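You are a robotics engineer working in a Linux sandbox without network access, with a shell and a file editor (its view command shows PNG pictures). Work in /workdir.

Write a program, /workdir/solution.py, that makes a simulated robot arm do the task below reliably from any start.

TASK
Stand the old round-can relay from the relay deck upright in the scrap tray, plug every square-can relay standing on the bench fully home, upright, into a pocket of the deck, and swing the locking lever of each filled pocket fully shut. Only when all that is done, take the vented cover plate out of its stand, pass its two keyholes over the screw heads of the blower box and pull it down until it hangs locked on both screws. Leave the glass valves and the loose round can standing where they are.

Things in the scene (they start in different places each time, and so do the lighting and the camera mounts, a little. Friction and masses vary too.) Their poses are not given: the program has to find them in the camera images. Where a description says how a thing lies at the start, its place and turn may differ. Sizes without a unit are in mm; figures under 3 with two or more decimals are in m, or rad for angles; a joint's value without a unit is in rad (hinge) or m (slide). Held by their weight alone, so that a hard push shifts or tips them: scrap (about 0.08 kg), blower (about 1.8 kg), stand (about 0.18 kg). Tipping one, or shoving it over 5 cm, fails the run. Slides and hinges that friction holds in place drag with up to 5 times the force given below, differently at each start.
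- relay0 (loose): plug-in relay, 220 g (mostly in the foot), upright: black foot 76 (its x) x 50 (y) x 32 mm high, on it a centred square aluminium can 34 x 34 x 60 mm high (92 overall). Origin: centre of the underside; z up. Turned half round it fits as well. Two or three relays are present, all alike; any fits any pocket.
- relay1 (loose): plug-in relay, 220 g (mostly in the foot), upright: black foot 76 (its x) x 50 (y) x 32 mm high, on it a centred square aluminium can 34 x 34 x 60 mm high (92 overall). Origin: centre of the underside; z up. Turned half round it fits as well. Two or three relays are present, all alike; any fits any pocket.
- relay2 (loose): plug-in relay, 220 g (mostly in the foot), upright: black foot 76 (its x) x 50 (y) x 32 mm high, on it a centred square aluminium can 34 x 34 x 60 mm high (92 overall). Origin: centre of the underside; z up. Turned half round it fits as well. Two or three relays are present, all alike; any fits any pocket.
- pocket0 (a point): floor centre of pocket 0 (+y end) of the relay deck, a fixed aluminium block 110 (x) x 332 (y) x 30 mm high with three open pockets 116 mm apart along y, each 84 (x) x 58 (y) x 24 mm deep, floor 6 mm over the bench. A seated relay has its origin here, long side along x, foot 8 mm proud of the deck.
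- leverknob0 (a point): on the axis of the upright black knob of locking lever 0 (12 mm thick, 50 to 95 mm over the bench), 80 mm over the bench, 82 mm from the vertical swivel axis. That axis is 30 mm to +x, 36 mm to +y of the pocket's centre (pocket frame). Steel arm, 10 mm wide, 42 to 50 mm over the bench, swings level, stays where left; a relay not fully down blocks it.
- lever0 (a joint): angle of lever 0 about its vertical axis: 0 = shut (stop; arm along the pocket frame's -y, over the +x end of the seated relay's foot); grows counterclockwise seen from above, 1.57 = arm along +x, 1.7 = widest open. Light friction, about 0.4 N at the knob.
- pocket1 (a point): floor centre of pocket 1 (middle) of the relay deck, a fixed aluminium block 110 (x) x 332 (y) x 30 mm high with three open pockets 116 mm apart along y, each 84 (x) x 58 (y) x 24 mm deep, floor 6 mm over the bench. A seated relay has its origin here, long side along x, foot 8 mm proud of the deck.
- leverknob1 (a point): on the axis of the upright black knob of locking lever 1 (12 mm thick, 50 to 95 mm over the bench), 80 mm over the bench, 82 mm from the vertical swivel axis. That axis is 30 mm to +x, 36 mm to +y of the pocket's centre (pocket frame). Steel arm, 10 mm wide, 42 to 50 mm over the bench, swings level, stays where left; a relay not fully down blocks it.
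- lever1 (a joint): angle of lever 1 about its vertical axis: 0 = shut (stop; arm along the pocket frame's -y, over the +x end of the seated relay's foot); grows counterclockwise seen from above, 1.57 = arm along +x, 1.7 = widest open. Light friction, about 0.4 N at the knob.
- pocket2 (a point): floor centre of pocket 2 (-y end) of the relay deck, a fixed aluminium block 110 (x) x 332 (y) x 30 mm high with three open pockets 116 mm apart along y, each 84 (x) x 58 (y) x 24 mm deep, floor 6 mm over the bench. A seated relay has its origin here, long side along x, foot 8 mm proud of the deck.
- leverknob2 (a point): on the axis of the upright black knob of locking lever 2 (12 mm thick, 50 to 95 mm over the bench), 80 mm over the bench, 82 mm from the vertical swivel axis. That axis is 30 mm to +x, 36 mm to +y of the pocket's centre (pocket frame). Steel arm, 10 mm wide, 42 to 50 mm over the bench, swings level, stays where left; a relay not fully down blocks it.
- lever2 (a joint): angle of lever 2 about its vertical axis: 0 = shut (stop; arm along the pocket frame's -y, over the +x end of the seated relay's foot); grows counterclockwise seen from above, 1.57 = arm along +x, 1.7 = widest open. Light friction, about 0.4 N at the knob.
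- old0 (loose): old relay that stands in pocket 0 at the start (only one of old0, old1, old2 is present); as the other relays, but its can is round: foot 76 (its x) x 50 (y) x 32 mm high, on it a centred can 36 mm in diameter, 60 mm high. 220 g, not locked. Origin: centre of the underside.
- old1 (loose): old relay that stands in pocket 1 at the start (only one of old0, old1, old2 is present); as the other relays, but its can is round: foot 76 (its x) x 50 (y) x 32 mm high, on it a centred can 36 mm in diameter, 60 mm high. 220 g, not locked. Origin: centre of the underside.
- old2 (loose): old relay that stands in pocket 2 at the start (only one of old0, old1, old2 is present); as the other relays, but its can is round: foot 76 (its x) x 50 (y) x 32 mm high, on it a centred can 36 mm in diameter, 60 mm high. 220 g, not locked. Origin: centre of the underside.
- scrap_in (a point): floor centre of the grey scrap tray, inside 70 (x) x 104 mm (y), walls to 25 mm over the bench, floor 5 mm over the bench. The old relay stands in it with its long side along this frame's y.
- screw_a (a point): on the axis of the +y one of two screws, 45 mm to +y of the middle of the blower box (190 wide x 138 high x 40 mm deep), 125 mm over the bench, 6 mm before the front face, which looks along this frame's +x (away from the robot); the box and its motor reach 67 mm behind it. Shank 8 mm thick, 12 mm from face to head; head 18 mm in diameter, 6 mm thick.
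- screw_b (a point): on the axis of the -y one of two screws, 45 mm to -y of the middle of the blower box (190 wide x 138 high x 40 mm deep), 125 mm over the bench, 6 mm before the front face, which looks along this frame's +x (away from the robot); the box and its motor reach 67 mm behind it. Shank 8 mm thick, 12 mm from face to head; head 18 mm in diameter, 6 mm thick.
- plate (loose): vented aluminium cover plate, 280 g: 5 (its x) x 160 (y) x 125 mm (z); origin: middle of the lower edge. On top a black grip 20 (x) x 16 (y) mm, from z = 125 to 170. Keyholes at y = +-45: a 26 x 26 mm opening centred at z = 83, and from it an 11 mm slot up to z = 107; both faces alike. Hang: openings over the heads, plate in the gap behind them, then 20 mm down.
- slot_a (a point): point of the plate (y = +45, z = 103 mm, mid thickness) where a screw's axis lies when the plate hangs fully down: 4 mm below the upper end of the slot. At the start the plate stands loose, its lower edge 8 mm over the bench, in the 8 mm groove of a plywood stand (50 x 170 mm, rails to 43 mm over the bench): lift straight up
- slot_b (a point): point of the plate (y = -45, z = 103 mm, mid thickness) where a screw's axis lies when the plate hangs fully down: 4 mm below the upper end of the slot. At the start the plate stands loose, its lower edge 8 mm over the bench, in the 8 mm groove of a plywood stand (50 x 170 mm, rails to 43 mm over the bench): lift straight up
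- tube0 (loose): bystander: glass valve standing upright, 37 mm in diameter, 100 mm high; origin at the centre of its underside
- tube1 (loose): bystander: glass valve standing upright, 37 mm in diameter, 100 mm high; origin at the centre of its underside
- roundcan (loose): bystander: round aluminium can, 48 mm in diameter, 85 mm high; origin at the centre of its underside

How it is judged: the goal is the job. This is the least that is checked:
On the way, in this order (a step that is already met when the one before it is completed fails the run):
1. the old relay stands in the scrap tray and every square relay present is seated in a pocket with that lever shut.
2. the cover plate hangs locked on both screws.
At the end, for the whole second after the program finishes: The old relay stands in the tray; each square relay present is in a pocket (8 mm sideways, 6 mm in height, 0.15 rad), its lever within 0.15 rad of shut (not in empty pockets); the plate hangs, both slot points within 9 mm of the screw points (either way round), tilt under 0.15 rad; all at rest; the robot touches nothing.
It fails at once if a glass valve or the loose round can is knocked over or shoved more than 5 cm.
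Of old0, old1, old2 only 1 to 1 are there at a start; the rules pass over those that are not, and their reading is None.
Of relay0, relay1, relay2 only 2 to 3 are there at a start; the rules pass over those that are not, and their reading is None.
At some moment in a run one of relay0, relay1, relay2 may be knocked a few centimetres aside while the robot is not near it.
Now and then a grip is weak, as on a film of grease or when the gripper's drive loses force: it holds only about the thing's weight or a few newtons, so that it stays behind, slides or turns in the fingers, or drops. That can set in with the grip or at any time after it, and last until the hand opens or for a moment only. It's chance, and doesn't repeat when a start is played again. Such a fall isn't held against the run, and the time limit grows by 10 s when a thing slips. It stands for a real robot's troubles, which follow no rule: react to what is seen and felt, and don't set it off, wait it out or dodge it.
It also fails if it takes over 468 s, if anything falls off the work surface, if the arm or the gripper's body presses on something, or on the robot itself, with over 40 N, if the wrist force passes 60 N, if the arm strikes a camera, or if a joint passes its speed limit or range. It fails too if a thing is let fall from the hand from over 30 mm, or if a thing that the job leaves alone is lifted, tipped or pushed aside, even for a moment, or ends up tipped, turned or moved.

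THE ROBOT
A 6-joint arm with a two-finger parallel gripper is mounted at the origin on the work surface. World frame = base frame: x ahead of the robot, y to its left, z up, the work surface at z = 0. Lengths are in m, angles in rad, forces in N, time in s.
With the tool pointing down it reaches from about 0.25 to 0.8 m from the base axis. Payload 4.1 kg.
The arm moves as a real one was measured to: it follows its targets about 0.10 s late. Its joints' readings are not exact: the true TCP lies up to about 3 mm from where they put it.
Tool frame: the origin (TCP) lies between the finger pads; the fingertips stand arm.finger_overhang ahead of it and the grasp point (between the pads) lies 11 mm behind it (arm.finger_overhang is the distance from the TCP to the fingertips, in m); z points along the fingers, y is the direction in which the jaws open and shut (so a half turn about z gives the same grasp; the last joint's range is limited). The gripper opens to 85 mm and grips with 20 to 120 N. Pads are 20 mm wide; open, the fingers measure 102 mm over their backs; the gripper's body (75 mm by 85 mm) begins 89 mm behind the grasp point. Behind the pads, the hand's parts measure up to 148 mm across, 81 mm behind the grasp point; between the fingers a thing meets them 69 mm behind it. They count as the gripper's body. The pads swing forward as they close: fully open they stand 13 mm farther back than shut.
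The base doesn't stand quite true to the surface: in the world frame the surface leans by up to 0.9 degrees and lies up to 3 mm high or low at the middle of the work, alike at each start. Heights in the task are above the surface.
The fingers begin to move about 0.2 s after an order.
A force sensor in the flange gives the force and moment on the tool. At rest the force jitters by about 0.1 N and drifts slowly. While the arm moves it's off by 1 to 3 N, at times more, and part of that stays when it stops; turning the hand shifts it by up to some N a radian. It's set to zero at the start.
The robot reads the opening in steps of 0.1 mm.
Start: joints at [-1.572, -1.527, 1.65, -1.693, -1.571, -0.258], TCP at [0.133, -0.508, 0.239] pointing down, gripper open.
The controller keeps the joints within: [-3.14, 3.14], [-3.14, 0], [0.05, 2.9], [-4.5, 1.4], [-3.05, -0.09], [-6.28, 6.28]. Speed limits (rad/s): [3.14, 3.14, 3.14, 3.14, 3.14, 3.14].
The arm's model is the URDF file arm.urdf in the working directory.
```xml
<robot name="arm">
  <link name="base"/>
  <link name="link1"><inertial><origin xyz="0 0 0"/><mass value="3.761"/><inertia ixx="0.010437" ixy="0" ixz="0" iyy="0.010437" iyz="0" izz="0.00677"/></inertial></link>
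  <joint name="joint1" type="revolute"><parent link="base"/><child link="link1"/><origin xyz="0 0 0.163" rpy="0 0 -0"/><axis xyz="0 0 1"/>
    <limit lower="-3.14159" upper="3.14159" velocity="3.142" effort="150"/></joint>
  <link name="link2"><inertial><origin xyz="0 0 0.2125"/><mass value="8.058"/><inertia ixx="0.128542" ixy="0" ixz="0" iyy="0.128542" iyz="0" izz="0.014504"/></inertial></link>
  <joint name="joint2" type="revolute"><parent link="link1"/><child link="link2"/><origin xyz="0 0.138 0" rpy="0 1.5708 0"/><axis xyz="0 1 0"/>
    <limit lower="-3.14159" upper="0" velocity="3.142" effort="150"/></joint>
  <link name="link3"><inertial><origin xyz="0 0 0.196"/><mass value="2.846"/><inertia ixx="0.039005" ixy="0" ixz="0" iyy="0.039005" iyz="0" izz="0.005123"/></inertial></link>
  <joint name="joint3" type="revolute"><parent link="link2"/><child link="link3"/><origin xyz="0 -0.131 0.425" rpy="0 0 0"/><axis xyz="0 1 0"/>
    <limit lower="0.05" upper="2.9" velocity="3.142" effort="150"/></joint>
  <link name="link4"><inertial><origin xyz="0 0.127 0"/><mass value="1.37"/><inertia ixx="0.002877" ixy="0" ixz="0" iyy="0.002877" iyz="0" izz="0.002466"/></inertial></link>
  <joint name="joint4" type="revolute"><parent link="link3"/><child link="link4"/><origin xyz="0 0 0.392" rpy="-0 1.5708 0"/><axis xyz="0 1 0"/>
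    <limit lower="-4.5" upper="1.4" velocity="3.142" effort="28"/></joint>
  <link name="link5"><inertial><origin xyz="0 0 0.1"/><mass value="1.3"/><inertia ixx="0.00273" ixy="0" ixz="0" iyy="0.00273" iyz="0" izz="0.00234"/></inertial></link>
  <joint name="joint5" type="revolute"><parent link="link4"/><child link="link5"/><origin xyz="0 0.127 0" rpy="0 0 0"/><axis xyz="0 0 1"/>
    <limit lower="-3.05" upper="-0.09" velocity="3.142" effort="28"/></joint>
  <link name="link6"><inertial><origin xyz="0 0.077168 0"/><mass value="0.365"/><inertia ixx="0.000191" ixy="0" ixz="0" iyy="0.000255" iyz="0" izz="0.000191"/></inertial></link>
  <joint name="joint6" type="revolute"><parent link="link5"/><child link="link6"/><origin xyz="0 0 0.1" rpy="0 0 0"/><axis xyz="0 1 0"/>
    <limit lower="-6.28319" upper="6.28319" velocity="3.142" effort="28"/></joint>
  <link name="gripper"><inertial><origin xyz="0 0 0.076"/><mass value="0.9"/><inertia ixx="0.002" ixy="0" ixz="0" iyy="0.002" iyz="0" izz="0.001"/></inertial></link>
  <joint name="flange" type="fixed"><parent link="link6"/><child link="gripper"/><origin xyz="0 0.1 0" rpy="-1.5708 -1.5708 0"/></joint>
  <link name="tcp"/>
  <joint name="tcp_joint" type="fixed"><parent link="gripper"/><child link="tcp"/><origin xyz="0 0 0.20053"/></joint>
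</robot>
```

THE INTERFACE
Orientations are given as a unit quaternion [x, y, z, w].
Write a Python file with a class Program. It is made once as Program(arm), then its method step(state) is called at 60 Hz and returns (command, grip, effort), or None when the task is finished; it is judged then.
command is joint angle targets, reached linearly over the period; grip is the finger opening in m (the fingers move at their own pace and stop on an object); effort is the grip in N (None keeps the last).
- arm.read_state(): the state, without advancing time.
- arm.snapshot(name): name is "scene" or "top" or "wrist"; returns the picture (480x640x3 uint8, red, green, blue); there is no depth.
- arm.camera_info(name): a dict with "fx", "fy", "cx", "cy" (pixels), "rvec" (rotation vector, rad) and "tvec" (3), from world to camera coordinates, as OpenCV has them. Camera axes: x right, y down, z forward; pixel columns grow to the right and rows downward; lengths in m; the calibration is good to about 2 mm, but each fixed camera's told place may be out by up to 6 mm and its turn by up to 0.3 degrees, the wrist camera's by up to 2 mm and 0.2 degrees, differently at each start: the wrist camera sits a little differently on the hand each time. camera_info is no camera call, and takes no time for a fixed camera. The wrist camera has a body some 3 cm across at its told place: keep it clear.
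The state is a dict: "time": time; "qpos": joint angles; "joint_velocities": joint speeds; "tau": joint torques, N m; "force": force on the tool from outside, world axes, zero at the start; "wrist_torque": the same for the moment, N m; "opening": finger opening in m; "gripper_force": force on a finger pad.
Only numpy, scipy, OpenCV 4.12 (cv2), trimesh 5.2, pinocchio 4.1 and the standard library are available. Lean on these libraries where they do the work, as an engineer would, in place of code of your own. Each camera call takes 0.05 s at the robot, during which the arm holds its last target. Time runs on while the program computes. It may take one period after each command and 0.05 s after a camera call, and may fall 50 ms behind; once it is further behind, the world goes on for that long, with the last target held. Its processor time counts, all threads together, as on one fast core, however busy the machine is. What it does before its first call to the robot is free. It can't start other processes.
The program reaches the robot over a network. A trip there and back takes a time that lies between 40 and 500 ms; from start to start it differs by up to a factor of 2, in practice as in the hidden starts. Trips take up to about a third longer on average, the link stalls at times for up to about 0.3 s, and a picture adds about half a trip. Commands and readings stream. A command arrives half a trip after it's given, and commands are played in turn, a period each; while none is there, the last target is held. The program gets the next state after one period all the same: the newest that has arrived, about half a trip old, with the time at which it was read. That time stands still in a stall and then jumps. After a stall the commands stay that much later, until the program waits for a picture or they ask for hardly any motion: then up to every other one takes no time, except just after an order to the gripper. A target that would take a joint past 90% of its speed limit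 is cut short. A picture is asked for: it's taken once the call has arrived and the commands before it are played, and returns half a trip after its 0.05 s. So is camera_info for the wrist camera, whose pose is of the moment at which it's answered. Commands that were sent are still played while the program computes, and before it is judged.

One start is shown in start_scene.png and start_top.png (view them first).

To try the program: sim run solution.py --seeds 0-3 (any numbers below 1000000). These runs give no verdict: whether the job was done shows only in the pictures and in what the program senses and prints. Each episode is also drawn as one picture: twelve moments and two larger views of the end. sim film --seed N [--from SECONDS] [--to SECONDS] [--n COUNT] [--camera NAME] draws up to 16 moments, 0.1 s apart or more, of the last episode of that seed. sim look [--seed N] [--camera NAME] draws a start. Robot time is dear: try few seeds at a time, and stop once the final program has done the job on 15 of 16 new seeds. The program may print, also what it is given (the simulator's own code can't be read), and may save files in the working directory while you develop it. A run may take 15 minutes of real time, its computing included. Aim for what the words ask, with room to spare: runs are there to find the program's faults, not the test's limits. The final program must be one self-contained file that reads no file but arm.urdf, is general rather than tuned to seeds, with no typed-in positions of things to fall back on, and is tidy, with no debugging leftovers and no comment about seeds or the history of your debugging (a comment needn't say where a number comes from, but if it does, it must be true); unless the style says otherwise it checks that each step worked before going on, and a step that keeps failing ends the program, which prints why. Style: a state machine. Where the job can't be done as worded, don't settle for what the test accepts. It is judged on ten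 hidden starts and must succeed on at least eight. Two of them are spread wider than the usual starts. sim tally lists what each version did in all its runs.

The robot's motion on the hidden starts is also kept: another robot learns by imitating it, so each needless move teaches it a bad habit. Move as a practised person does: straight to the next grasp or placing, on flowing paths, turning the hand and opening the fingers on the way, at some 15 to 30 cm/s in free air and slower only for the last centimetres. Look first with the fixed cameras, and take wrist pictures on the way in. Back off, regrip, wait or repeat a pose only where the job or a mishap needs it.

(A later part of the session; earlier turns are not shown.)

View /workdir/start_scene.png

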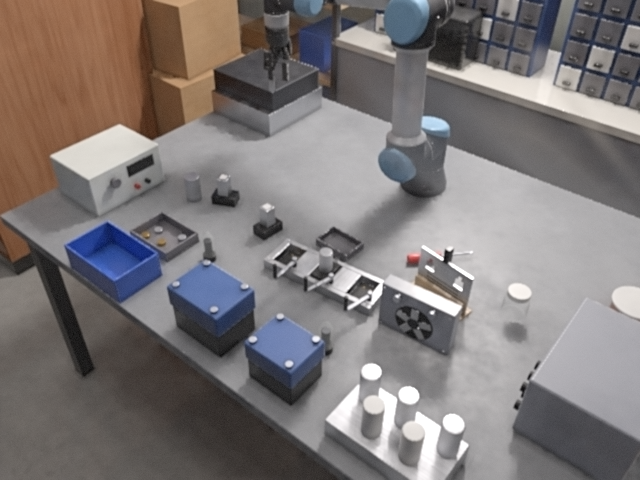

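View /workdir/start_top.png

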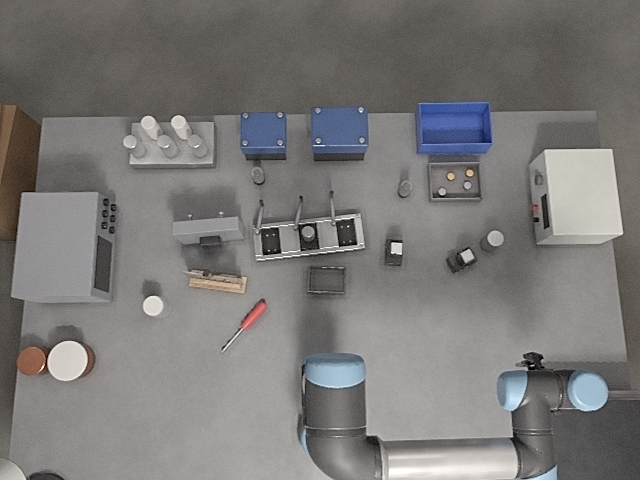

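```bash
cd /workdir; cat > dev/probe3.py <<'E'
import pickle,time
class Program:
    def __init__(s,arm): s.arm=arm
    def step(s,st):
        pickle.dump([dict(name=c,im=s.arm.snapshot(c),info=s.arm.camera_info(c)) for c in ('top','scene')],open(f'data/st_{time.time_ns()}.pkl','wb'))
E
sim run dev/probe3.py --seeds 4-19 | tail -1
cat > dev/p1.py <<'E'
"""Swap the relays of the relay deck, lock them, and hang the blower's cover plate.

Things are found by matching the edges of simple solid models, first in the two
fixed cameras and then, on the way in, in the wrist camera. All poses are 4x4
matrices in the bench frame: the world frame, levelled to the work surface.
"""
from dataclasses import dataclass

import cv2
import numpy as np
import pinocchio as pin
from scipy.ndimage import maximum_filter, uniform_filter1d
from scipy.spatial.transform import Rotation

MM = 1e-3
PERIOD = 1 / 60

# Calibration of the cell, from a bundle adjustment of wrist pictures.
JOINT_OFFSETS = np.array([0.0, -1.2, 2.1, 4.7, 2.6, 10.4]) * 1e-3  # true angle minus reading
BENCH_SLOPE = (-0.0056, -0.0106)  # dz/dx and dz/dy of the surface in the world frame
BENCH_HEIGHT = 0.1 * MM  # of the surface on the base axis


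# ---------------------------------------------------------------- geometry

def pose(x=0.0, y=0.0, z=0.0, yaw=0.0, pitch=0.0, roll=0.0):
    matrix = np.eye(4)
    matrix[:3, :3] = pin.rpy.rpyToMatrix(float(roll), float(pitch), float(yaw))
    matrix[:3, 3] = x, y, z
    return matrix


def inverse(matrix):
    return np.linalg.inv(matrix)


def transform(matrix, points):
    return np.asarray(points) @ matrix[:3, :3].T + matrix[:3, 3]


def yaw_of(matrix):
    return np.arctan2(matrix[1, 0], matrix[0, 0])


def tilt_of(matrix):
    return np.arccos(np.clip(matrix[2, 2], -1, 1))


def wrap(angle, period=2 * np.pi):
    return (angle + period / 2) % period - period / 2


def gap(a, b):
    """Level distance between two poses."""
    return np.linalg.norm(a[:2, 3] - b[:2, 3])


def unit(vectors):
    return vectors / (np.linalg.norm(vectors, axis=-1, keepdims=True) + 1e-12)


BENCH = pose(z=BENCH_HEIGHT, pitch=-BENCH_SLOPE[0], roll=BENCH_SLOPE[1])


# ---------------------------------------------------------------- models

DARK, ANY, LIGHT = 1, 0, -1  # tone of a part against what lies around it


class Shape:
    """The edges, blocks and coloured spots of a thing. Built in mm, kept in m."""

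    EDGE = np.dtype([("point", float, 3), ("span", float, 3), ("faces", float, (2, 3)),
                     ("tone", int), ("outline_only", bool), ("block", int)])

    def __init__(self, spacing):
        self.spacing = spacing
        self.edges = np.zeros(0, self.EDGE)
        self.blocks = np.zeros((0, 2, 3))
        self.spots = []

    def block(self, x, y, z):
        """A box that only hides what is behind it."""
        corners = np.sort(np.transpose([x, y, z]), axis=0)
        self.blocks = np.append(self.blocks, [corners * MM], axis=0)

    def box(self, x, y, z, tone=ANY):
        self._prism(self._rectangle(x, y, z[0]), np.array([0, 0, z[1] - z[0]]), tone, False)

    def cylinder(self, start, end, radius, tone=ANY, sides=16):
        axis = np.subtract(end, start)
        across = np.roll(unit(axis), 1)
        angles = np.linspace(0, 2 * np.pi, sides, endpoint=False)[:, None]
        ring = np.cos(angles) * across + np.sin(angles) * np.cross(unit(axis), across)
        self._prism(start + radius * ring, axis, tone, True)

    def rim(self, x, y, z):
        """A level rectangle, seen from above."""
        corners = self._rectangle(x, y, z)
        for a, b in zip(corners, np.roll(corners, -1, axis=0)):
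            self._edge(a, b, [(0, 0, 1)] * 2, ANY, False, -1)

    def spot(self, cue, points):
        self.spots += [(cue, np.multiply(point, MM)) for point in points]

    @staticmethod
    def _rectangle(x, y, z):
        (x0, x1), (y0, y1) = sorted(x), sorted(y)
        return np.array([(x0, y0, z), (x1, y0, z), (x1, y1, z), (x0, y1, z)], float)

    def _prism(self, base, axis, tone, smooth):
        index, up, plain = len(self.blocks), unit(axis), tone != ANY
        following = np.roll(base, -1, axis=0)
        sides = unit(np.cross(following - base, up))
        for a, b, side, before in zip(base, following, sides, np.roll(sides, 1, axis=0)):
            self._edge(a, b, (side, -up), tone, plain, index)
            self._edge(a + axis, b + axis, (side, up), tone, plain, index)
            self._edge(a, a + axis, (side, before), tone, plain or smooth, index)
        corners = np.vstack([base, base + axis])
        self.block(*zip(corners.min(0), corners.max(0)))

    def _edge(self, a, b, faces, tone, outline_only, block):
        count = max(1, round(np.linalg.norm(b - a) / self.spacing))
        span = (b - a) / count
        pieces = [((a + (i + 0.5) * span) * MM, span * MM, faces, tone, outline_only, block)
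                  for i in range(count)]
        self.edges = np.append(self.edges, np.array(pieces, self.EDGE))

    def hollow(self):
        """Let the part added last hide nothing: its walls are given as blocks."""
        self.blocks[-1] = 0


def relay_shape(round_can):
    shape = Shape(spacing=8)
    shape.box((-38, 38), (-25, 25), (0, 32), DARK)
    if round_can:
        shape.cylinder((0, 0, 32), (0, 0, 92), 18)
    else:
        shape.box((-17, 17), (-17, 17), (32, 92))
    shape.spot("dark", [(x, y, 32) for x in (-31, -24, 24, 31) for y in (-18, 0, 18)])
    shape.spot("light", [(x, y, 92) for x in (-8, 0, 8) for y in (-8, 8)])
    return shape


def deck_shape():
    shape = Shape(spacing=14)
    shape.box((-55, 55), (-166, 166), (0, 30))
    shape.hollow()
    for side in (-1, 1):
        shape.block((42 * side, 55 * side), (-166, 166), (0, 30))
        shape.block((-42, 42), (29 * side, 87 * side), (0, 30))
        shape.block((-42, 42), (145 * side, 166 * side), (0, 30))
        shape.spot("light", [(x, 58 * side + y, 30) for x in (-30, -10, 10) for y in (-15, 15)])
    for centre in (116, 0, -116):
        shape.rim((-42, 42), (centre - 29, centre + 29), 30)
        shape.spot("dark", [(x, centre + y, 30) for x in (-30, 0, 30) for y in (-18, 18)])
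        for x in (-24, 24):
            for y in (centre - 10, centre + 10):
                shape.cylinder((x, y, 6), (x, y, 6.7), 2.8, LIGHT, sides=6)  # brass contact
    return shape


def lever_shape():
    """Origin on the swivel axis; the yaw in the deck's frame is the lever's angle."""
    shape = Shape(spacing=8)
    shape.box((-5, 5), (-82, 0), (42, 50))
    shape.cylinder((0, -82, 50), (0, -82, 95), 6, DARK, sides=12)
    shape.spot("dark", [(0, -82, 95)])
    return shape


def tray_shape():
    shape = Shape(spacing=10)
    shape.box((-39, 39), (-56, 56), (0, 25), DARK)
    shape.hollow()
    for side in (-1, 1):
        shape.block((35 * side, 39 * side), (-56, 56), (0, 25))
        shape.block((-39, 39), (52 * side, 56 * side), (0, 25))
    shape.rim((-35, 35), (-52, 52), 25)
    shape.rim((-35, 35), (-52, 52), 5)
    return shape


def blower_shape():
    """Origin at the middle of the front face's lower edge."""
    shape = Shape(spacing=12)
    shape.box((-40, 0), (-95, 95), (0, 138))
    shape.box((-66, -40), (-30, 30), (35, 95), DARK)  # motor
    shape.cylinder((0, 0, 65), (1, 0, 65), 46, sides=24)  # fan
    shape.spot("dark", [(x, y, 95) for x in (-60, -50) for y in (-20, 0, 20)])
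    shape.spot("dark", [(1, y, 65) for y in (-6, 0, 6)])
    shape.spacing = 3
    for y in (-45, 45):
        shape.cylinder((0, y, 125), (12, y, 125), 4, sides=12)
        shape.cylinder((12, y, 125), (18, y, 125), 9)
    return shape


def plate_shape():
    shape = Shape(spacing=10)
    shape.box((-2.5, 2.5), (-80, 80), (0, 125))
    shape.spacing = 5
    shape.box((-10, 10), (-8, 8), (125, 170), DARK)
    shape.spot("dark", [(x, y, 170) for x in (-4, 4) for y in (-3, 3)])
    return shape


def plate_in_stand_shape():
    """The plate together with its stand, in the plate's frame."""
    shape = plate_shape()
    shape.spacing = 12
    shape.box((-25, 25), (-85, 85), (-8, 0))
    for side in (-1, 1):
        shape.block((4 * side, 14 * side), (-75, 75), (0, 35))
        shape.spot("wood", [(x * side, y, z) for x, z in ((20, 0), (9, 35)) for y in (-70, -25, 25, 70)])
    return shape


def hand_shape(opening):
    """The fingers, in the tool frame, as far as they hide things from the wrist camera."""
    half = opening / MM / 2
    tip = 9 - 13 * (half / 42.5) ** 2.5
    shape = Shape(spacing=10)
    for side in (-1, 1):
        shape.block((-13, 13), ((half - 2) * side, (half + 9) * side), (-70, tip + 1))
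        shape.block((-11, 11), (half * side, (half + 17) * side), (-70, tip - 30))
    shape.block((-60, 22), (-80, 80), (-200, tip - 50))
    return shape


RELAY, OLD_RELAY = relay_shape(False), relay_shape(True)
DECK, LEVER, TRAY, BLOWER = deck_shape(), lever_shape(), tray_shape(), blower_shape()
PLATE, PLATE_IN_STAND = plate_shape(), plate_in_stand_shape()


@dataclass(eq=False)
class Thing:
    shape: Shape
    pose: np.ndarray
    score: float = 0.0


# ---------------------------------------------------------------- vision

def edge_field(gx, gy, faint):
    """Unit gradient and a strength from 0 to 1 that levels off above a faint edge."""
    size = np.hypot(gx, gy) + 1e-6
    return gx / size, gy / size, size / (size + faint)


def edge_response(field, normal_x, normal_y, tone):
    """Up to 1 on an edge with this outward normal and tone; 0 on average in clutter."""
    ux, uy, strength = field
    along = ux * normal_x + uy * normal_y
    square = along * along
    return strength * np.where(tone == ANY, (8 * square * square - 3) / 5, tone * along * square)


class View:
    """A picture, the pose of the camera that took it, and the hand if that is in sight."""

    def __init__(self, picture, info, camera, hand=None):
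        self.eye = camera[:3, 3]
        intrinsics = np.array([[info["fx"], 0, info["cx"]], [0, info["fy"], info["cy"]], [0, 0, 1]])
        self.matrix = intrinsics @ inverse(camera)[:3]
        self.focal = info["fx"]
        self.hand = [hand] if hand else []
        self.colour = cv2.GaussianBlur(np.log(picture.astype(np.float32) + 12), (0, 0), 0.7)
        self.grey = cv2.cvtColor(self.colour, cv2.COLOR_RGB2GRAY)
        self.gradient = [cv2.Sobel(self.grey, -1, *order, scale=1 / 8) for order in ((1, 0), (0, 1))]
        bench = cv2.medianBlur(cv2.cvtColor(picture[::8, ::8], cv2.COLOR_RGB2GRAY), 31)
        shade = self.grey - cv2.resize(np.log(bench.astype(np.float32) + 12), self.grey.shape[::-1])
        dark = np.clip((-0.3 - shade) / 0.3, -1, 1)
        wood = np.clip((self.colour[..., 1] - self.colour[..., 2] - 0.12) / 0.1, -1, 1)
        self.cues = {"dark": dark, "light": -dark, "wood": wood}

    def project(self, points):
        rays = points @ self.matrix[:, :3].T + self.matrix[:, 3]
        return rays[..., :2] / rays[..., 2:]

    @staticmethod
    def sample(image, pixels):
        grid = pixels.reshape(len(pixels), -1, 2).astype(np.float32)
        values = cv2.remap(image, grid, None, cv2.INTER_LINEAR, borderMode=cv2.BORDER_REPLICATE)
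        return values.reshape(pixels.shape[:-1] + image.shape[2:])

    def hidden(self, points, thing, own_block=None):
        """Which points a thing's blocks hide from the camera."""
        local = inverse(thing.pose)
        start = transform(local, points)[:, None]
        ray = transform(local, self.eye) - start + 1e-12
        blocks = thing.shape.blocks
        low, high = (blocks[:, 0] + 0.2 * MM - start) / ray, (blocks[:, 1] - 0.2 * MM - start) / ray
        hit = np.maximum(np.minimum(low, high).max(2), 0) < np.maximum(low, high).min(2)
        if own_block is not None:
            hit &= own_block[:, None] != np.arange(len(blocks))
        return hit.any(1)

    def in_sight(self, points, others):
        pixels = self.project(points)
        seen = ((pixels > 5) & (pixels < np.array(self.grey.shape[::-1]) - 6)).all(1)
        for other in [*others, *self.hand]:
            seen &= ~self.hidden(points, other)
        return seen

    def facing_edges(self, thing):
        """Middle, span, outward direction and tone of the edge pieces turned to the camera."""
        edges, turn = thing.shape.edges, thing.pose[:3, :3]
        sight = transform(inverse(thing.pose), self.eye) - edges["point"]
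        facing = (np.einsum("nfk,nk->nf", edges["faces"], sight) > 0).sum(1)
        edges = edges[(facing == 1) | ((facing == 2) & ~edges["outline_only"])]
        edges = edges[~self.hidden(transform(thing.pose, edges["point"]), thing, edges["block"])]
        return (transform(thing.pose, edges["point"]), edges["span"] @ turn.T,
                edges["faces"].sum(1) @ turn.T, edges["tone"])

    def visible_edges(self, thing, others):
        edges = self.facing_edges(thing)
        seen = self.in_sight(edges[0], others)
        return [part[seen] for part in edges]

    def facing_spots(self, thing):
        if not thing.shape.spots:
            return []
        cues, points = zip(*thing.shape.spots)
        points = transform(thing.pose, points)
        return [(c, p) for c, p, hidden in zip(cues, points, self.hidden(points, thing)) if not hidden]

    def edge_pixels(self, points, spans, outward):
        """Middle, span and outward normal of edge pieces in the picture."""
        pixels = self.project(points)
        along = self.project(points + spans / 2) - self.project(points - spans / 2)
        normals = unit(along[:, ::-1] * (1, -1))
        side = ((self.project(points + outward * MM) - pixels) * normals).sum(1, keepdims=True)
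        return pixels, along, np.where(side < 0, -normals, normals)

    def agreement(self, thing, others=()):
        """How well the picture bears out a thing at its pose: about 0 (not at all) to 1."""
        points, spans, outward, tones = self.visible_edges(thing, others)
        if len(points) < 8:
            return 0.0
        pixels, along, normals = self.edge_pixels(points, spans, outward)
        strip = pixels[:, None] + np.linspace(-0.35, 0.35, 3)[:, None] * along[:, None]
        field = edge_field(*(self.sample(g, strip).mean(1) for g in self.gradient), faint=0.01)
        score = edge_response(field, *normals.T, tones).mean()
        spots = self.facing_spots(thing)
        if spots:
            points = np.array([point for _, point in spots])
            pixels = np.rint(self.project(points)).astype(int)
            found = [self.cues[cue][v, u] for (cue, _), (u, v), seen
                     in zip(spots, pixels, self.in_sight(points, others)) if seen]
            if found:
                score = 0.7 * score + 0.3 * np.mean(found)
        return float(score)

    def match_edges(self, points, spans, outward, tones, radius):
        """For each edge piece: pixels to the picture's edge, a weight, and pixels per m of shift."""
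        pixels, along, normals = self.edge_pixels(points, spans, outward)
        steps = np.arange(-radius - 1, radius + 1.1, 0.5)
        patch = (pixels[:, None, None] + steps[:, None, None] * normals[:, None, None]
                 + np.linspace(-0.4, 0.4, 5)[:, None] * along[:, None, None])
        profile = self.sample(self.colour, patch).mean(2)
        slope = profile[:, 2:] - profile[:, :-2]
        slope = np.where(tones[:, None] == ANY, np.sqrt((slope ** 2).mean(2)),
                         np.maximum(tones[:, None] * slope.mean(2), 0))
        before, here, after, steps = slope[:, :-2], slope[:, 1:-1], slope[:, 2:], steps[2:-2]
        peaks = np.where((here > before) & (here >= after), here, 0)
        best = np.arange(len(points)), (np.sqrt(peaks) * np.exp(-(steps / radius) ** 2)).argmax(1)
        bend = np.maximum(2 * here[best] - before[best] - after[best], 1e-6)
        offsets = steps[best[1]] + np.clip(0.25 * (after[best] - before[best]) / bend, -0.25, 0.25)
        depth = points @ self.matrix[2, :3] + self.matrix[2, 3]
        gain = normals @ self.matrix[:2, :3] - (normals * pixels).sum(1, keepdims=True) * self.matrix[2, :3]
        return offsets, peaks[best] ** 2 / (peaks[best] ** 2 + 0.012 ** 2), gain / depth[:, None]

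    def score_maps(self, guess, cells, step, yaws):
        """Match of level edges and spots for each turn of a guess and each shift on a grid."""
        centre = guess.pose[:2, 3]
        margin = int(np.linalg.norm(guess.shape.edges["point"], axis=1).max() / step) + 2
        half = cells + margin
        blur = 0.5 * step * self.focal / np.linalg.norm(self.eye - guess.pose[:3, 3])
        grey = cv2.GaussianBlur(self.grey, (0, 0), blur)

        def from_above(image, level):
            corner = centre - half * step
            plane = np.array([[step, 0, corner[0]], [0, step, corner[1]], [0, 0, level * MM], [0, 0, 1]])
            return cv2.warpPerspective(image, self.matrix @ plane, tuple(2 * half + 1),
                                       flags=cv2.INTER_LINEAR | cv2.WARP_INVERSE_MAP)

        @cache
        def field(level):
            image = from_above(grey, level)
            return edge_field(*(cv2.Sobel(image, -1, *o, scale=1 / 8) for o in ((1, 0), (0, 1))), faint=0.02)

        @cache
        def edge_layer(level, heading, tone):
            angle = np.float32(heading * np.pi / 12)
            return edge_response(field(level), np.cos(angle), np.sin(angle), tone)

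        @cache
        def spot_layer(level, cue):
            return from_above(self.cues[cue], level)

        def window(layer, point):
            u, v = np.rint((point[:2] - centre) / step).astype(int) + margin
            return layer[v:v + 2 * cells[1] + 1, u:u + 2 * cells[0] + 1]

        maps = np.zeros((len(yaws), 2 * cells[1] + 1, 2 * cells[0] + 1), np.float32)
        for total, yaw in zip(maps, yaws):
            thing = Thing(guess.shape, turned(guess.pose, yaw))
            edges = self.facing_edges(thing)
            points, spans, outward, tones = (part[abs(unit(edges[1])[:, 2]) < 0.05] for part in edges)
            normals = np.cross(spans, self.eye - points)
            normals *= np.where((normals * outward).sum(1, keepdims=True) < 0, -1, 1)
            headings = np.rint(np.arctan2(normals[:, 1], normals[:, 0]) * 12 / np.pi) % np.where(tones, 24, 12)
            for point, heading, tone in zip(points, headings, tones):
                total += window(edge_layer(round(point[2] / MM), heading, int(tone)), point)
            spots = self.facing_spots(thing)
            total *= 0.7 / max(len(points), 1)
            for cue, point in spots:
                total += 0.3 / len(spots) * window(spot_layer(round(point[2] / MM), cue), point)
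        return maps


def turned(matrix, yaw):
    """A pose turned about the vertical through its origin."""
    result = pose(yaw=yaw) @ matrix
    result[:3, 3] = matrix[:3, 3]
    return result


# How far a fit may stray from its guess: x, y, z, then turns about them, in the thing's frame.
STANDING = (0.01, 0.01, 1e-6, 1e-6, 1e-6, 0.2)
SWIVELLING = (1e-6, 1e-6, 1e-6, 1e-6, 1e-6, 0.2)
FREE = (0.01, 0.01, 0.01, 0.2, 0.2, 0.2)


def fit(guess, views, freedom=STANDING, others=(), radii=(4, 3, 2, 2)):
    """Pull a guess onto the edges that lie within the radii, in pixels, of its own."""
    thing = Thing(guess.shape, guess.pose)
    prior = np.diag(1 / np.square(freedom))
    for radius in radii:
        matches = []
        for view in views:
            edges = view.visible_edges(thing, others)
            if len(edges[0]):
                matches.append((edges[0], *view.match_edges(*edges, radius)))
        if not matches:
            return thing
        points, offsets, weights, gain = (np.concatenate(part) for part in zip(*matches))
        gain = gain @ thing.pose[:3, :3]
        jacobian = np.hstack([gain, np.cross(transform(inverse(thing.pose), points), gain)])
        strayed = pin.log6(inverse(guess.pose) @ thing.pose).vector
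        change = np.zeros(6)
        for scale in radius * np.array([1, 0.5, 0.3, 0.3]):
            weighted = jacobian.T * weights / (1 + ((offsets - jacobian @ change) / scale) ** 2)
            change = np.linalg.solve(weighted @ jacobian + prior, weighted @ offsets - prior @ strayed)
        thing.pose = thing.pose @ pin.exp6(change).homogeneous
    thing.score = np.mean([view.agreement(thing, others) for view in views])
    return thing


def search(guess, views, reach, step, yaws, count=3, others=(), freedom=STANDING):
    """The best fits, best first, among level shifts and turns of a guess."""
    cells = np.ceil(np.broadcast_to(reach, 2) / step).astype(int)
    maps = sum(maximum_filter(view.score_maps(guess, cells, step, yaws), (1, 3, 3) if i else 1)
               for i, view in enumerate(views))
    best = maps.max(0)
    rows, columns = np.nonzero(best == maximum_filter(best, 5))
    found = []
    for i in np.argsort(-best[rows, columns])[:count]:
        shift = (np.array([columns[i], rows[i]]) - cells) * step
        start = pose(*shift) @ turned(guess.pose, yaws[maps[:, rows[i], columns[i]].argmax()])
        found.append(fit(Thing(guess.shape, start), views, freedom, others))
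    return sorted(found, key=lambda thing: -thing.score)
E
sed -i 's/^from dataclasses import dataclass/&\nfrom functools import cache/' dev/p1.py
cat > dev/u.py <<'E'
import sys,pickle,glob,time; sys.path.insert(0,'dev')
from p1 import *
np.set_printoptions(precision=2,suppress=True,linewidth=170)
m=pin.buildModelFromUrdf('arm.urdf'); da=m.createData()
def fk(q): pin.framesForwardKinematics(m,da,q); return da.oMf[m.getFrameId('tcp')].homogeneous.copy()
def cam(i):
    E=np.eye(4);E[:3,:3]=cv2.Rodrigues(i['rvec'])[0];E[:3,3]=i['tvec']; return inverse(E)
def mk(l,shift=np.eye(4)):
    if l['name']!='wrist': v=View(l['im'],l['info'],shift@inverse(BENCH)@cam(l['info']))
    else:
        q=l['st']['qpos']; T=inverse(BENCH)@fk(q+JOINT_OFFSETS)
        v=View(l['im'],l['info'],T@inverse(fk(q))@cam(l['info']),Thing(hand_shape(l['st']['opening']),T))
    v.im=l['im']; return v
def draw(v,things,s=2,crop=None,hand=False):
    im=cv2.resize(v.im[...,::-1],None,fx=s,fy=s,interpolation=cv2.INTER_CUBIC)
    f=lambda p: tuple(np.rint(((p+.5)*s-.5)*16).astype(int))
    for t in things:
        P,S,O,T=v.visible_edges(t,[o for o in things if o is not t])
        for a,b,k in zip(v.project(P-S*.25),v.project(P+S*.25),T): cv2.line(im,f(a),f(b),(0,255,0) if k==0 else (0,0,255),1,cv2.LINE_AA,4)
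    if hand:
        import itertools
        for b in v.hand[0].shape.blocks:
            b=b.copy(); b[0,2]=max(b[0,2],-.12)
            p=v.project(transform(v.hand[0].pose,np.array(list(itertools.product(*b.T)))))*s
            cv2.polylines(im,[cv2.convexHull(p.astype(np.int32))],True,(255,255,0))
    if crop: im=im[crop[1]*s:crop[3]*s,crop[0]*s:crop[2]*s]
    return im
def P(t): return f"({t.pose[0,3]*1e3:.1f} {t.pose[1,3]*1e3:.1f} {t.pose[2,3]*1e3:.1f} {yaw_of(t.pose):.3f} s{t.score:.2f})"
def grid(ims,n):
    ims=list(ims)+[ims[0]*0]*(-len(ims)%n); return np.vstack([np.hstack(ims[i:i+n]) for i in range(0,len(ims),n)])
E
cat > dev/t1.py <<'E'
from u import *
ims=[]
for f in sorted(glob.glob('data/sv*'))+sorted(glob.glob('data/st_*')):
    L=pickle.load(open(f,'rb')); V=[mk(l) for l in L[:2]]; out=[]; print(f)
    for n,sh,z,ny,c in (('deck',DECK,0,48,2),('tray',TRAY,0,24,5),('blower',BLOWER,0,36,3),('plate',PLATE_IN_STAND,.008,36,2),('relay',RELAY,0,18,7)):
        t=time.process_time()
        r=search(Thing(sh,pose(.5,0,z)),V,(.28,.62),.004,np.linspace(-np.pi/2,np.pi/2,ny,endpoint=False),c)
        print('  ',n,f'{time.process_time()-t:.2f}',*[P(x) for x in r[:5 if n=='relay' else 2]])
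        out+=r[:3 if n=='relay' else 1]
        if n=='deck':
            d=[fit(r[0],[v]) for v in V]; print('     ',(d[0].pose-d[1].pose)[:2,3]*1e3,d[0].score,d[1].score)
            V[1]=mk(L[1],pose(*(d[0].pose-d[1].pose)[:2,3])); out=[d[0]]
    ims+=[draw(V[0],out,2,(100,150,540,330)),draw(V[1],out,2,(110,180,550,360))]
cv2.imwrite('looks/z.png',grid(ims[:8],2))
E
OMP_NUM_THREADS=1 python3 dev/t1.py
```

View /workdir/looks/z.png

```text
16 run
data/sv0.pkl
   deck 0.44 (576.6 -19.0 0.0 -0.117 s0.54) (589.8 96.0 0.0 -0.115 s0.28)
      [0.59 2.15] 0.80655053651706 0.2617278271562056
   tray 0.12 (419.7 126.4 0.0 -0.072 s0.49) (591.9 -352.2 0.0 -0.889 s0.35)
   blower 0.23 (538.2 431.2 0.0 0.250 s0.42) (544.2 389.6 -0.0 -0.082 s0.32)
   plate 0.18 (461.3 353.6 8.0 0.266 s0.27) (488.4 368.6 8.0 0.080 s0.12)
   relay 0.10 (428.2 -144.3 -0.0 -1.316 s0.53) (585.5 -349.4 0.0 0.738 s0.52) (580.8 -19.4 -0.0 -0.172 s0.39) (565.9 -131.5 0.0 -0.114 s0.32) (593.2 95.6 0.0 -0.123 s0.29)
data/sv1.pkl
   deck 0.45 (546.6 103.3 0.0 0.112 s0.49) (559.5 -12.3 0.0 0.110 s0.33)
      [2.85 6.62] 0.7591691049305249 0.28670161445387177
   tray 0.12 (492.0 -435.7 0.0 0.351 s0.43) (579.6 -27.4 0.0 -1.511 s0.42)
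   blower 0.24 (487.0 438.9 -0.0 0.434 s0.37) (538.8 -366.0 -0.0 0.387 s0.34)
   plate 0.18 (395.5 248.4 8.0 0.441 s0.33) (414.5 208.8 8.0 0.443 s0.04)
   relay 0.10 (472.0 -308.3 -0.0 0.998 s0.51) (537.8 217.1 -0.0 0.123 s0.48) (501.6 -431.6 -0.0 -1.190 s0.48) (390.0 -186.8 -0.0 -1.230 s0.48) (562.6 -11.3 -0.0 0.139 s0.35)
data/sv2.pkl
   deck 0.45 (564.7 78.5 0.0 -0.096 s0.51) (576.2 194.5 0.0 -0.095 s0.29)
      [ 4.15 -9.39] 0.7887087224409253 0.5049602016222043
   tray 0.14 (425.6 70.9 -0.0 -0.049 s0.53) (733.8 -457.9 0.0 -1.561 s0.38)
   blower 0.26 (542.7 412.7 -0.0 0.100 s0.38) (549.2 363.3 -0.0 0.151 s0.24)
   plate 0.20 (401.0 307.2 8.0 -0.378 s0.31) (433.6 326.3 8.0 -0.434 s0.05)
   relay 0.10 (515.9 -291.4 -0.0 -0.758 s0.62) (606.1 -268.2 0.0 -1.236 s0.61) (567.6 76.7 0.0 -0.101 s0.47) (554.5 -36.5 -0.0 -0.048 s0.34) (536.4 -74.3 0.0 1.320 s0.32)
data/sv3.pkl
   deck 0.44 (535.3 -113.9 -0.0 0.021 s0.57) (533.2 2.3 -0.0 0.017 s0.37)
      [-2.33 -4.81] 0.7486676585621048 0.45337064058196347
   tray 0.12 (522.0 8.3 -0.0 -1.562 s0.46) (426.4 137.4 -0.0 -0.076 s0.45)
   blower 0.22 (584.3 318.7 -0.0 -0.090 s0.59) (596.2 4.4 0.0 0.095 s0.26)
   plate 0.18 (459.6 363.5 8.0 -0.069 s0.50) (450.6 328.2 8.0 -0.149 s-0.07)
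   relay 0.11 (406.0 -235.4 0.0 -0.588 s0.70) (535.9 -368.5 0.0 -0.693 s0.70) (538.9 -235.0 0.0 0.060 s0.50) (532.1 -0.7 -0.0 0.049 s0.42) (534.1 -116.5 -0.0 0.062 s0.36)
data/st_1799188585467173671.pkl
   deck 0.46 (545.4 12.5 -0.0 -0.025 s0.57) (542.8 -103.3 -0.0 -0.011 s0.32)
      [-8.3  -3.59] 0.7745459661263342 0.4708623212018201
   tray 0.12 (417.7 74.5 0.0 0.032 s0.66) (724.1 -469.9 0.0 -1.542 s0.44)
   blower 0.23 (551.0 341.9 0.0 -0.191 s0.60) (603.5 -94.0 -0.0 0.089 s0.33)
   plate 0.20 (404.6 263.2 8.0 0.252 s0.32) (550.3 356.9 8.0 -0.182 s0.00)
   relay 0.11 (477.3 -226.5 0.0 -0.397 s0.71) (608.3 -281.0 0.0 -0.410 s0.69) (398.6 -348.6 0.0 1.355 s0.62) (546.6 9.7 0.0 -0.032 s0.43) (543.0 -104.8 0.0 0.024 s0.33)
data/st_1799188586164302199.pkl
   deck 0.47 (565.5 -118.7 -0.0 -0.101 s0.63) (553.1 -233.9 -0.0 -0.113 s0.47)
      [-2.36  1.21] 0.7962241575902532 0.4867309041249166
   tray 0.13 (428.3 89.9 0.0 0.021 s0.58) (717.4 -462.3 0.0 -1.564 s0.50)
   blower 0.24 (587.3 247.7 0.0 0.185 s0.52) (548.9 239.3 0.0 0.187 s0.39)
   plate 0.20 (459.4 271.5 8.0 0.075 s0.34) (583.9 245.1 8.0 0.203 s-0.05)
   relay 0.11 (398.7 -143.3 0.0 1.156 s0.69) (534.3 -387.8 0.0 -1.015 s0.67) (381.6 -324.7 0.0 -1.293 s0.66) (579.4 -5.6 0.0 -0.091 s0.44) (568.8 -117.9 0.0 -0.077 s0.37)
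data/st_1799188586250490081.pkl
   deck 0.48 (545.7 35.1 0.0 0.090 s0.60) (556.1 -79.5 -0.0 0.091 s0.38)
      [-1.33  4.39] 0.7901427745717298 0.48779951873493677
   tray 0.13 (424.5 18.2 -0.0 -0.016 s0.65) (722.7 -471.1 -0.0 -1.554 s0.44)
   blower 0.25 (502.5 405.8 0.0 0.572 s0.57) (502.4 405.3 0.0 0.582 s0.57)
   plate 0.20 (423.4 231.1 8.0 -0.072 s0.44) (420.0 179.4 8.0 -0.053 s0.05)
   relay 0.11 (395.1 -147.9 0.0 1.297 s0.69) (595.5 -317.0 0.0 -1.352 s0.69) (538.3 150.7 0.0 0.112 s0.56) (538.2 -116.0 0.0 1.317 s0.33) (546.7 33.9 0.0 0.089 s0.33)
data/st_1799188586296619624.pkl
   deck 0.49 (505.4 -112.2 0.0 0.100 s0.54) (494.8 3.4 0.0 0.088 s0.39)
      [ 7.7  -5.07] 0.7825183592312346 0.4017807746120262
   tray 0.12 (398.7 134.2 -0.0 0.026 s0.52) (487.8 11.3 0.0 -1.534 s0.46)
   blower 0.25 (561.7 305.2 -0.0 -0.426 s0.54) (554.2 20.5 0.0 0.255 s0.37)
   plate 0.20 (414.8 387.1 8.0 0.034 s0.52) (418.1 340.3 8.0 0.050 s-0.00)
   relay 0.11 (547.4 -387.9 0.0 -0.899 s0.71) (368.7 -238.8 0.0 -0.129 s0.70) (347.6 -423.8 0.0 -0.789 s0.67) (518.5 -231.5 0.0 0.148 s0.51) (491.6 1.4 -0.0 -0.024 s0.40)
data/st_1799188588073303595.pkl
   deck 0.49 (602.1 29.8 -0.0 0.063 s0.51) (609.6 -86.5 -0.0 0.068 s0.27)
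      [-6.33 -3.59] 0.8035113058365904 0.3414396315240319
   tray 0.14 (473.7 91.8 0.0 0.052 s0.66) (472.1 89.0 0.0 0.076 s0.57)
   blower 0.26 (555.8 355.8 0.0 -0.238 s0.57) (470.9 -239.6 -0.0 0.631 s0.32)
   plate 0.21 (344.8 328.8 8.0 0.485 s0.51) (326.6 363.1 8.0 0.498 s0.02)
   relay 0.11 (418.1 -302.3 0.0 0.577 s0.68) (443.6 -62.9 0.0 1.241 s0.56) (603.4 28.8 0.0 0.115 s0.32) (459.5 -267.8 -0.0 0.793 s0.32) (596.5 144.8 0.0 0.050 s0.28)
data/st_1799188588391991743.pkl
   deck 0.50 (582.0 -39.0 0.0 0.064 s0.55) (589.6 -154.3 0.0 0.066 s0.34)
      [ 4.42 -8.12] 0.774769910893189 0.4236826372296161
   tray 0.14 (448.5 105.4 -0.0 -0.001 s0.62) (414.3 -235.3 -0.0 -0.930 s0.36)
   blower 0.26 (566.8 409.5 0.0 0.470 s0.57) (565.7 435.9 0.0 0.827 s0.36)
   plate 0.21 (505.6 320.3 8.0 0.407 s0.32) (517.5 291.9 8.0 0.396 s0.05)
   relay 0.12 (470.2 -393.6 -0.0 0.452 s0.73) (597.7 -350.5 0.0 -0.792 s0.73) (391.1 -251.8 0.0 -0.958 s0.69) (576.7 75.5 0.0 0.026 s0.53) (591.8 -156.1 0.0 0.087 s0.34)
data/st_1799188588594957578.pkl
   deck 0.52 (563.9 -4.8 -0.0 -0.109 s0.58) (574.6 111.4 -0.0 -0.085 s0.36)
      [-5.57  4.24] 0.748906022657849 0.5090049360217623
   tray 0.14 (415.4 101.2 0.0 0.019 s0.64) (717.5 -461.6 0.0 -1.554 s0.53)
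   blower 0.26 (582.8 336.4 0.0 -0.073 s0.64) (578.1 261.7 -0.0 -0.003 s0.37)
   plate 0.22 (416.2 283.3 8.0 0.175 s0.37) (567.8 79.6 8.0 0.105 s0.00)
   relay 0.12 (474.0 -421.5 0.0 0.855 s0.71) (413.9 -41.1 0.0 -0.748 s0.59) (551.0 -118.7 0.0 -0.246 s0.42) (565.7 -5.8 -0.0 -0.147 s0.40) (523.6 322.9 -0.0 1.425 s0.30)
data/st_1799188588730378865.pkl
   deck 0.53 (585.7 0.2 -0.0 -0.080 s0.50) (576.5 -115.3 -0.0 -0.078 s0.32)
      [-5.84 -7.54] 0.8209838757949836 0.42740586133392866
   tray 0.14 (441.0 -10.1 0.0 -0.057 s0.61) (567.3 -108.0 -0.0 -1.653 s0.43)
   blower 0.27 (508.8 314.1 0.0 0.211 s0.61) (514.7 285.6 0.0 0.222 s0.23)
   plate 0.23 (391.4 254.3 8.0 0.130 s0.28) (506.5 319.9 8.0 0.300 s-0.04)
   relay 0.12 (477.2 -323.9 0.0 0.861 s0.72) (369.0 -238.2 0.0 -1.366 s0.67) (590.6 -331.4 -0.0 -0.706 s0.64) (597.1 113.3 -0.0 -0.076 s0.44) (576.1 -115.2 0.0 0.000 s0.38)
data/st_1799188590302710859.pkl
   deck 0.52 (566.7 -79.6 -0.0 -0.088 s0.56) (557.7 -195.7 0.0 -0.073 s0.37)
      [-7.68 -0.45] 0.7531989824948795 0.5087042473509772
   tray 0.14 (428.9 -22.8 -0.0 0.026 s0.65) (721.7 -461.2 0.0 -1.629 s0.41)
   blower 0.26 (578.3 380.7 0.0 -0.252 s0.54) (620.8 -68.8 -0.0 0.115 s0.32)
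   plate 0.21 (460.6 334.1 8.0 0.036 s0.32) (485.8 340.7 8.0 0.081 s0.09)
   relay 0.11 (423.6 -175.2 0.0 1.382 s0.66) (356.0 -352.7 -0.0 -0.644 s0.57) (591.2 -359.5 0.0 -0.264 s0.53) (578.1 34.1 0.0 -0.103 s0.48) (568.8 -78.4 0.0 -0.065 s0.38)
data/st_1799188590486408571.pkl
   deck 0.51 (572.7 27.7 0.0 -0.058 s0.55) (566.2 -88.1 0.0 -0.055 s0.38)
      [6.08 0.29] 0.7709389624179761 0.5061144274320499
   tray 0.13 (422.3 110.5 -0.0 0.020 s0.61) (368.3 -312.7 0.0 -0.469 s0.37)
   blower 0.26 (509.9 377.4 0.0 0.268 s0.40) (527.0 293.9 -0.0 0.168 s0.29)
   plate 0.20 (374.9 328.4 8.0 0.039 s0.18) (427.1 344.4 8.0 -0.041 s-0.00)
   relay 0.11 (423.1 -159.2 0.0 1.072 s0.71) (378.9 -300.9 0.0 1.128 s0.67) (593.5 -387.6 0.0 -0.408 s0.63) (582.6 141.7 0.0 -0.065 s0.48) (574.2 23.8 0.0 -0.006 s0.41)
data/st_1799188590729665435.pkl
   deck 0.47 (546.7 64.6 -0.0 0.049 s0.54) (552.1 -51.5 -0.0 0.060 s0.35)
      [-8.33 -2.47] 0.7667614152791445 0.4559740338053359
   tray 0.13 (415.7 91.0 -0.0 -0.021 s0.57) (420.5 90.7 0.0 -0.067 s0.46)
   blower 0.25 (475.5 354.1 0.0 0.247 s0.50) (489.0 312.0 0.0 0.301 s0.24)
   plate 0.20 (357.3 367.8 8.0 0.175 s0.32) (356.0 367.1 8.0 0.154 s0.30)
   relay 0.11 (408.2 -343.5 0.0 0.678 s0.67) (521.9 -377.3 0.0 -1.381 s0.64) (414.4 -112.8 0.0 -1.128 s0.58) (538.3 176.5 0.0 0.168 s0.49) (545.9 62.3 0.0 0.059 s0.41)
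data/st_1799188591450772351.pkl
   deck 0.48 (566.8 -56.7 -0.0 -0.109 s0.52) (579.3 58.7 -0.0 -0.083 s0.34)
      [-6.51 -4.22] 0.6832687232801917 0.44714295027836465
   tray 0.12 (430.8 76.4 -0.0 0.054 s0.62) (704.2 -438.4 0.0 0.035 s0.44)
   blower 0.24 (635.1 240.3 0.0 -0.295 s0.53) (646.0 276.3 0.0 -0.290 s0.25)
   plate 0.20 (496.7 316.9 8.0 0.338 s0.43) (512.1 282.7 8.0 0.384 s0.04)
   relay 0.11 (435.8 -62.7 0.0 -0.100 s0.67) (486.9 -302.8 0.0 -1.263 s0.56) (535.8 -438.0 0.0 -0.956 s0.56) (568.8 -60.5 0.0 -0.064 s0.38) (581.6 55.8 0.0 -0.073 s0.35)
data/st_1799188592546483794.pkl
   deck 0.47 (546.1 3.6 0.0 -0.023 s0.48) (549.0 119.8 0.0 -0.032 s0.38)
      [2.41 5.66] 0.7650027941449185 0.25471622200097976
   tray 0.12 (732.8 -461.8 -0.0 -1.572 s0.43) (428.5 78.8 0.0 -0.031 s0.42)
   blower 0.24 (611.7 10.1 0.0 0.056 s0.34) (643.8 584.4 0.0 -1.479 s0.28)
   plate 0.20 (404.4 325.3 8.0 0.017 s0.24) (407.3 294.7 8.0 0.065 s-0.03)
   relay 0.10 (407.8 -390.4 -0.0 0.391 s0.55) (550.6 -114.1 -0.0 -0.271 s0.47) (402.0 -198.5 0.0 -1.539 s0.40) (561.6 -360.5 -0.0 -1.593 s0.40) (547.5 1.9 0.0 -0.024 s0.35)
data/st_1799188592633038816.pkl
   deck 0.46 (601.9 -14.7 -0.0 -0.074 s0.45) (592.9 -130.5 0.0 -0.046 s0.31)
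      [-10.06   0.19] 0.7853015278712241 0.30199240752851547
   tray 0.12 (398.3 189.2 -0.0 0.008 s0.45) (723.9 -366.1 -0.0 -1.626 s0.39)
   blower 0.25 (710.8 -425.7 -0.0 1.458 s0.20) (721.6 -425.4 0.0 1.485 s0.16)
   plate 0.19 (460.5 375.0 8.0 -0.107 s0.37) (458.0 390.1 8.0 -0.127 s0.35)
   relay 0.11 (401.0 -195.7 -0.0 -0.121 s0.52) (489.5 -258.0 0.0 1.115 s0.50) (601.1 -13.0 0.0 -0.074 s0.37) (514.1 -209.0 -0.0 1.085 s0.34) (602.8 111.3 0.0 0.186 s0.32)
data/st_1799188593181493528.pkl
   deck 0.48 (588.9 -52.2 -0.0 -0.107 s0.55) (599.8 62.9 -0.0 -0.089 s0.34)
      [-5.91 -7.26] 0.7717323459554402 0.5239318284447188
   tray 0.13 (470.5 75.1 0.0 -0.041 s0.66) (554.0 -350.0 -0.0 0.508 s0.39)
   blower 0.26 (594.6 304.8 -0.0 0.407 s0.60) (626.7 -42.2 0.0 0.104 s0.38)
   plate 0.21 (450.8 255.0 8.0 0.042 s0.27) (452.4 214.7 8.0 0.050 s-0.01)
   relay 0.11 (366.4 -228.0 0.0 0.784 s0.67) (543.8 -354.0 0.0 -1.260 s0.67) (577.6 -171.9 0.0 -0.052 s0.46) (587.7 -52.3 0.0 -0.068 s0.41) (600.6 59.8 0.0 -0.060 s0.31)
data/st_1799188593462031559.pkl
   deck 0.49 (490.6 -92.9 0.0 -0.098 s0.58) (477.7 -208.0 0.0 -0.125 s0.36)
      [7.57 6.74] 0.7705948162516748 0.5911266227832275
   tray 0.14 (486.5 173.9 -0.0 -0.065 s0.67) (729.4 -456.3 0.0 -1.581 s0.44)
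   blower 0.27 (462.5 473.3 -0.0 0.641 s0.56) (557.1 -87.7 0.0 0.073 s0.17)
   plate 0.21 (333.6 309.0 8.0 0.515 s0.54) (358.2 267.1 8.0 0.527 s0.01)
   relay 0.11 (528.4 -363.5 0.0 0.527 s0.61) (401.3 -414.1 0.0 -0.157 s0.55) (491.1 -89.4 0.0 -0.116 s0.42) (504.2 19.9 0.0 -0.100 s0.40) (548.9 -343.8 0.0 -0.629 s0.33)
```

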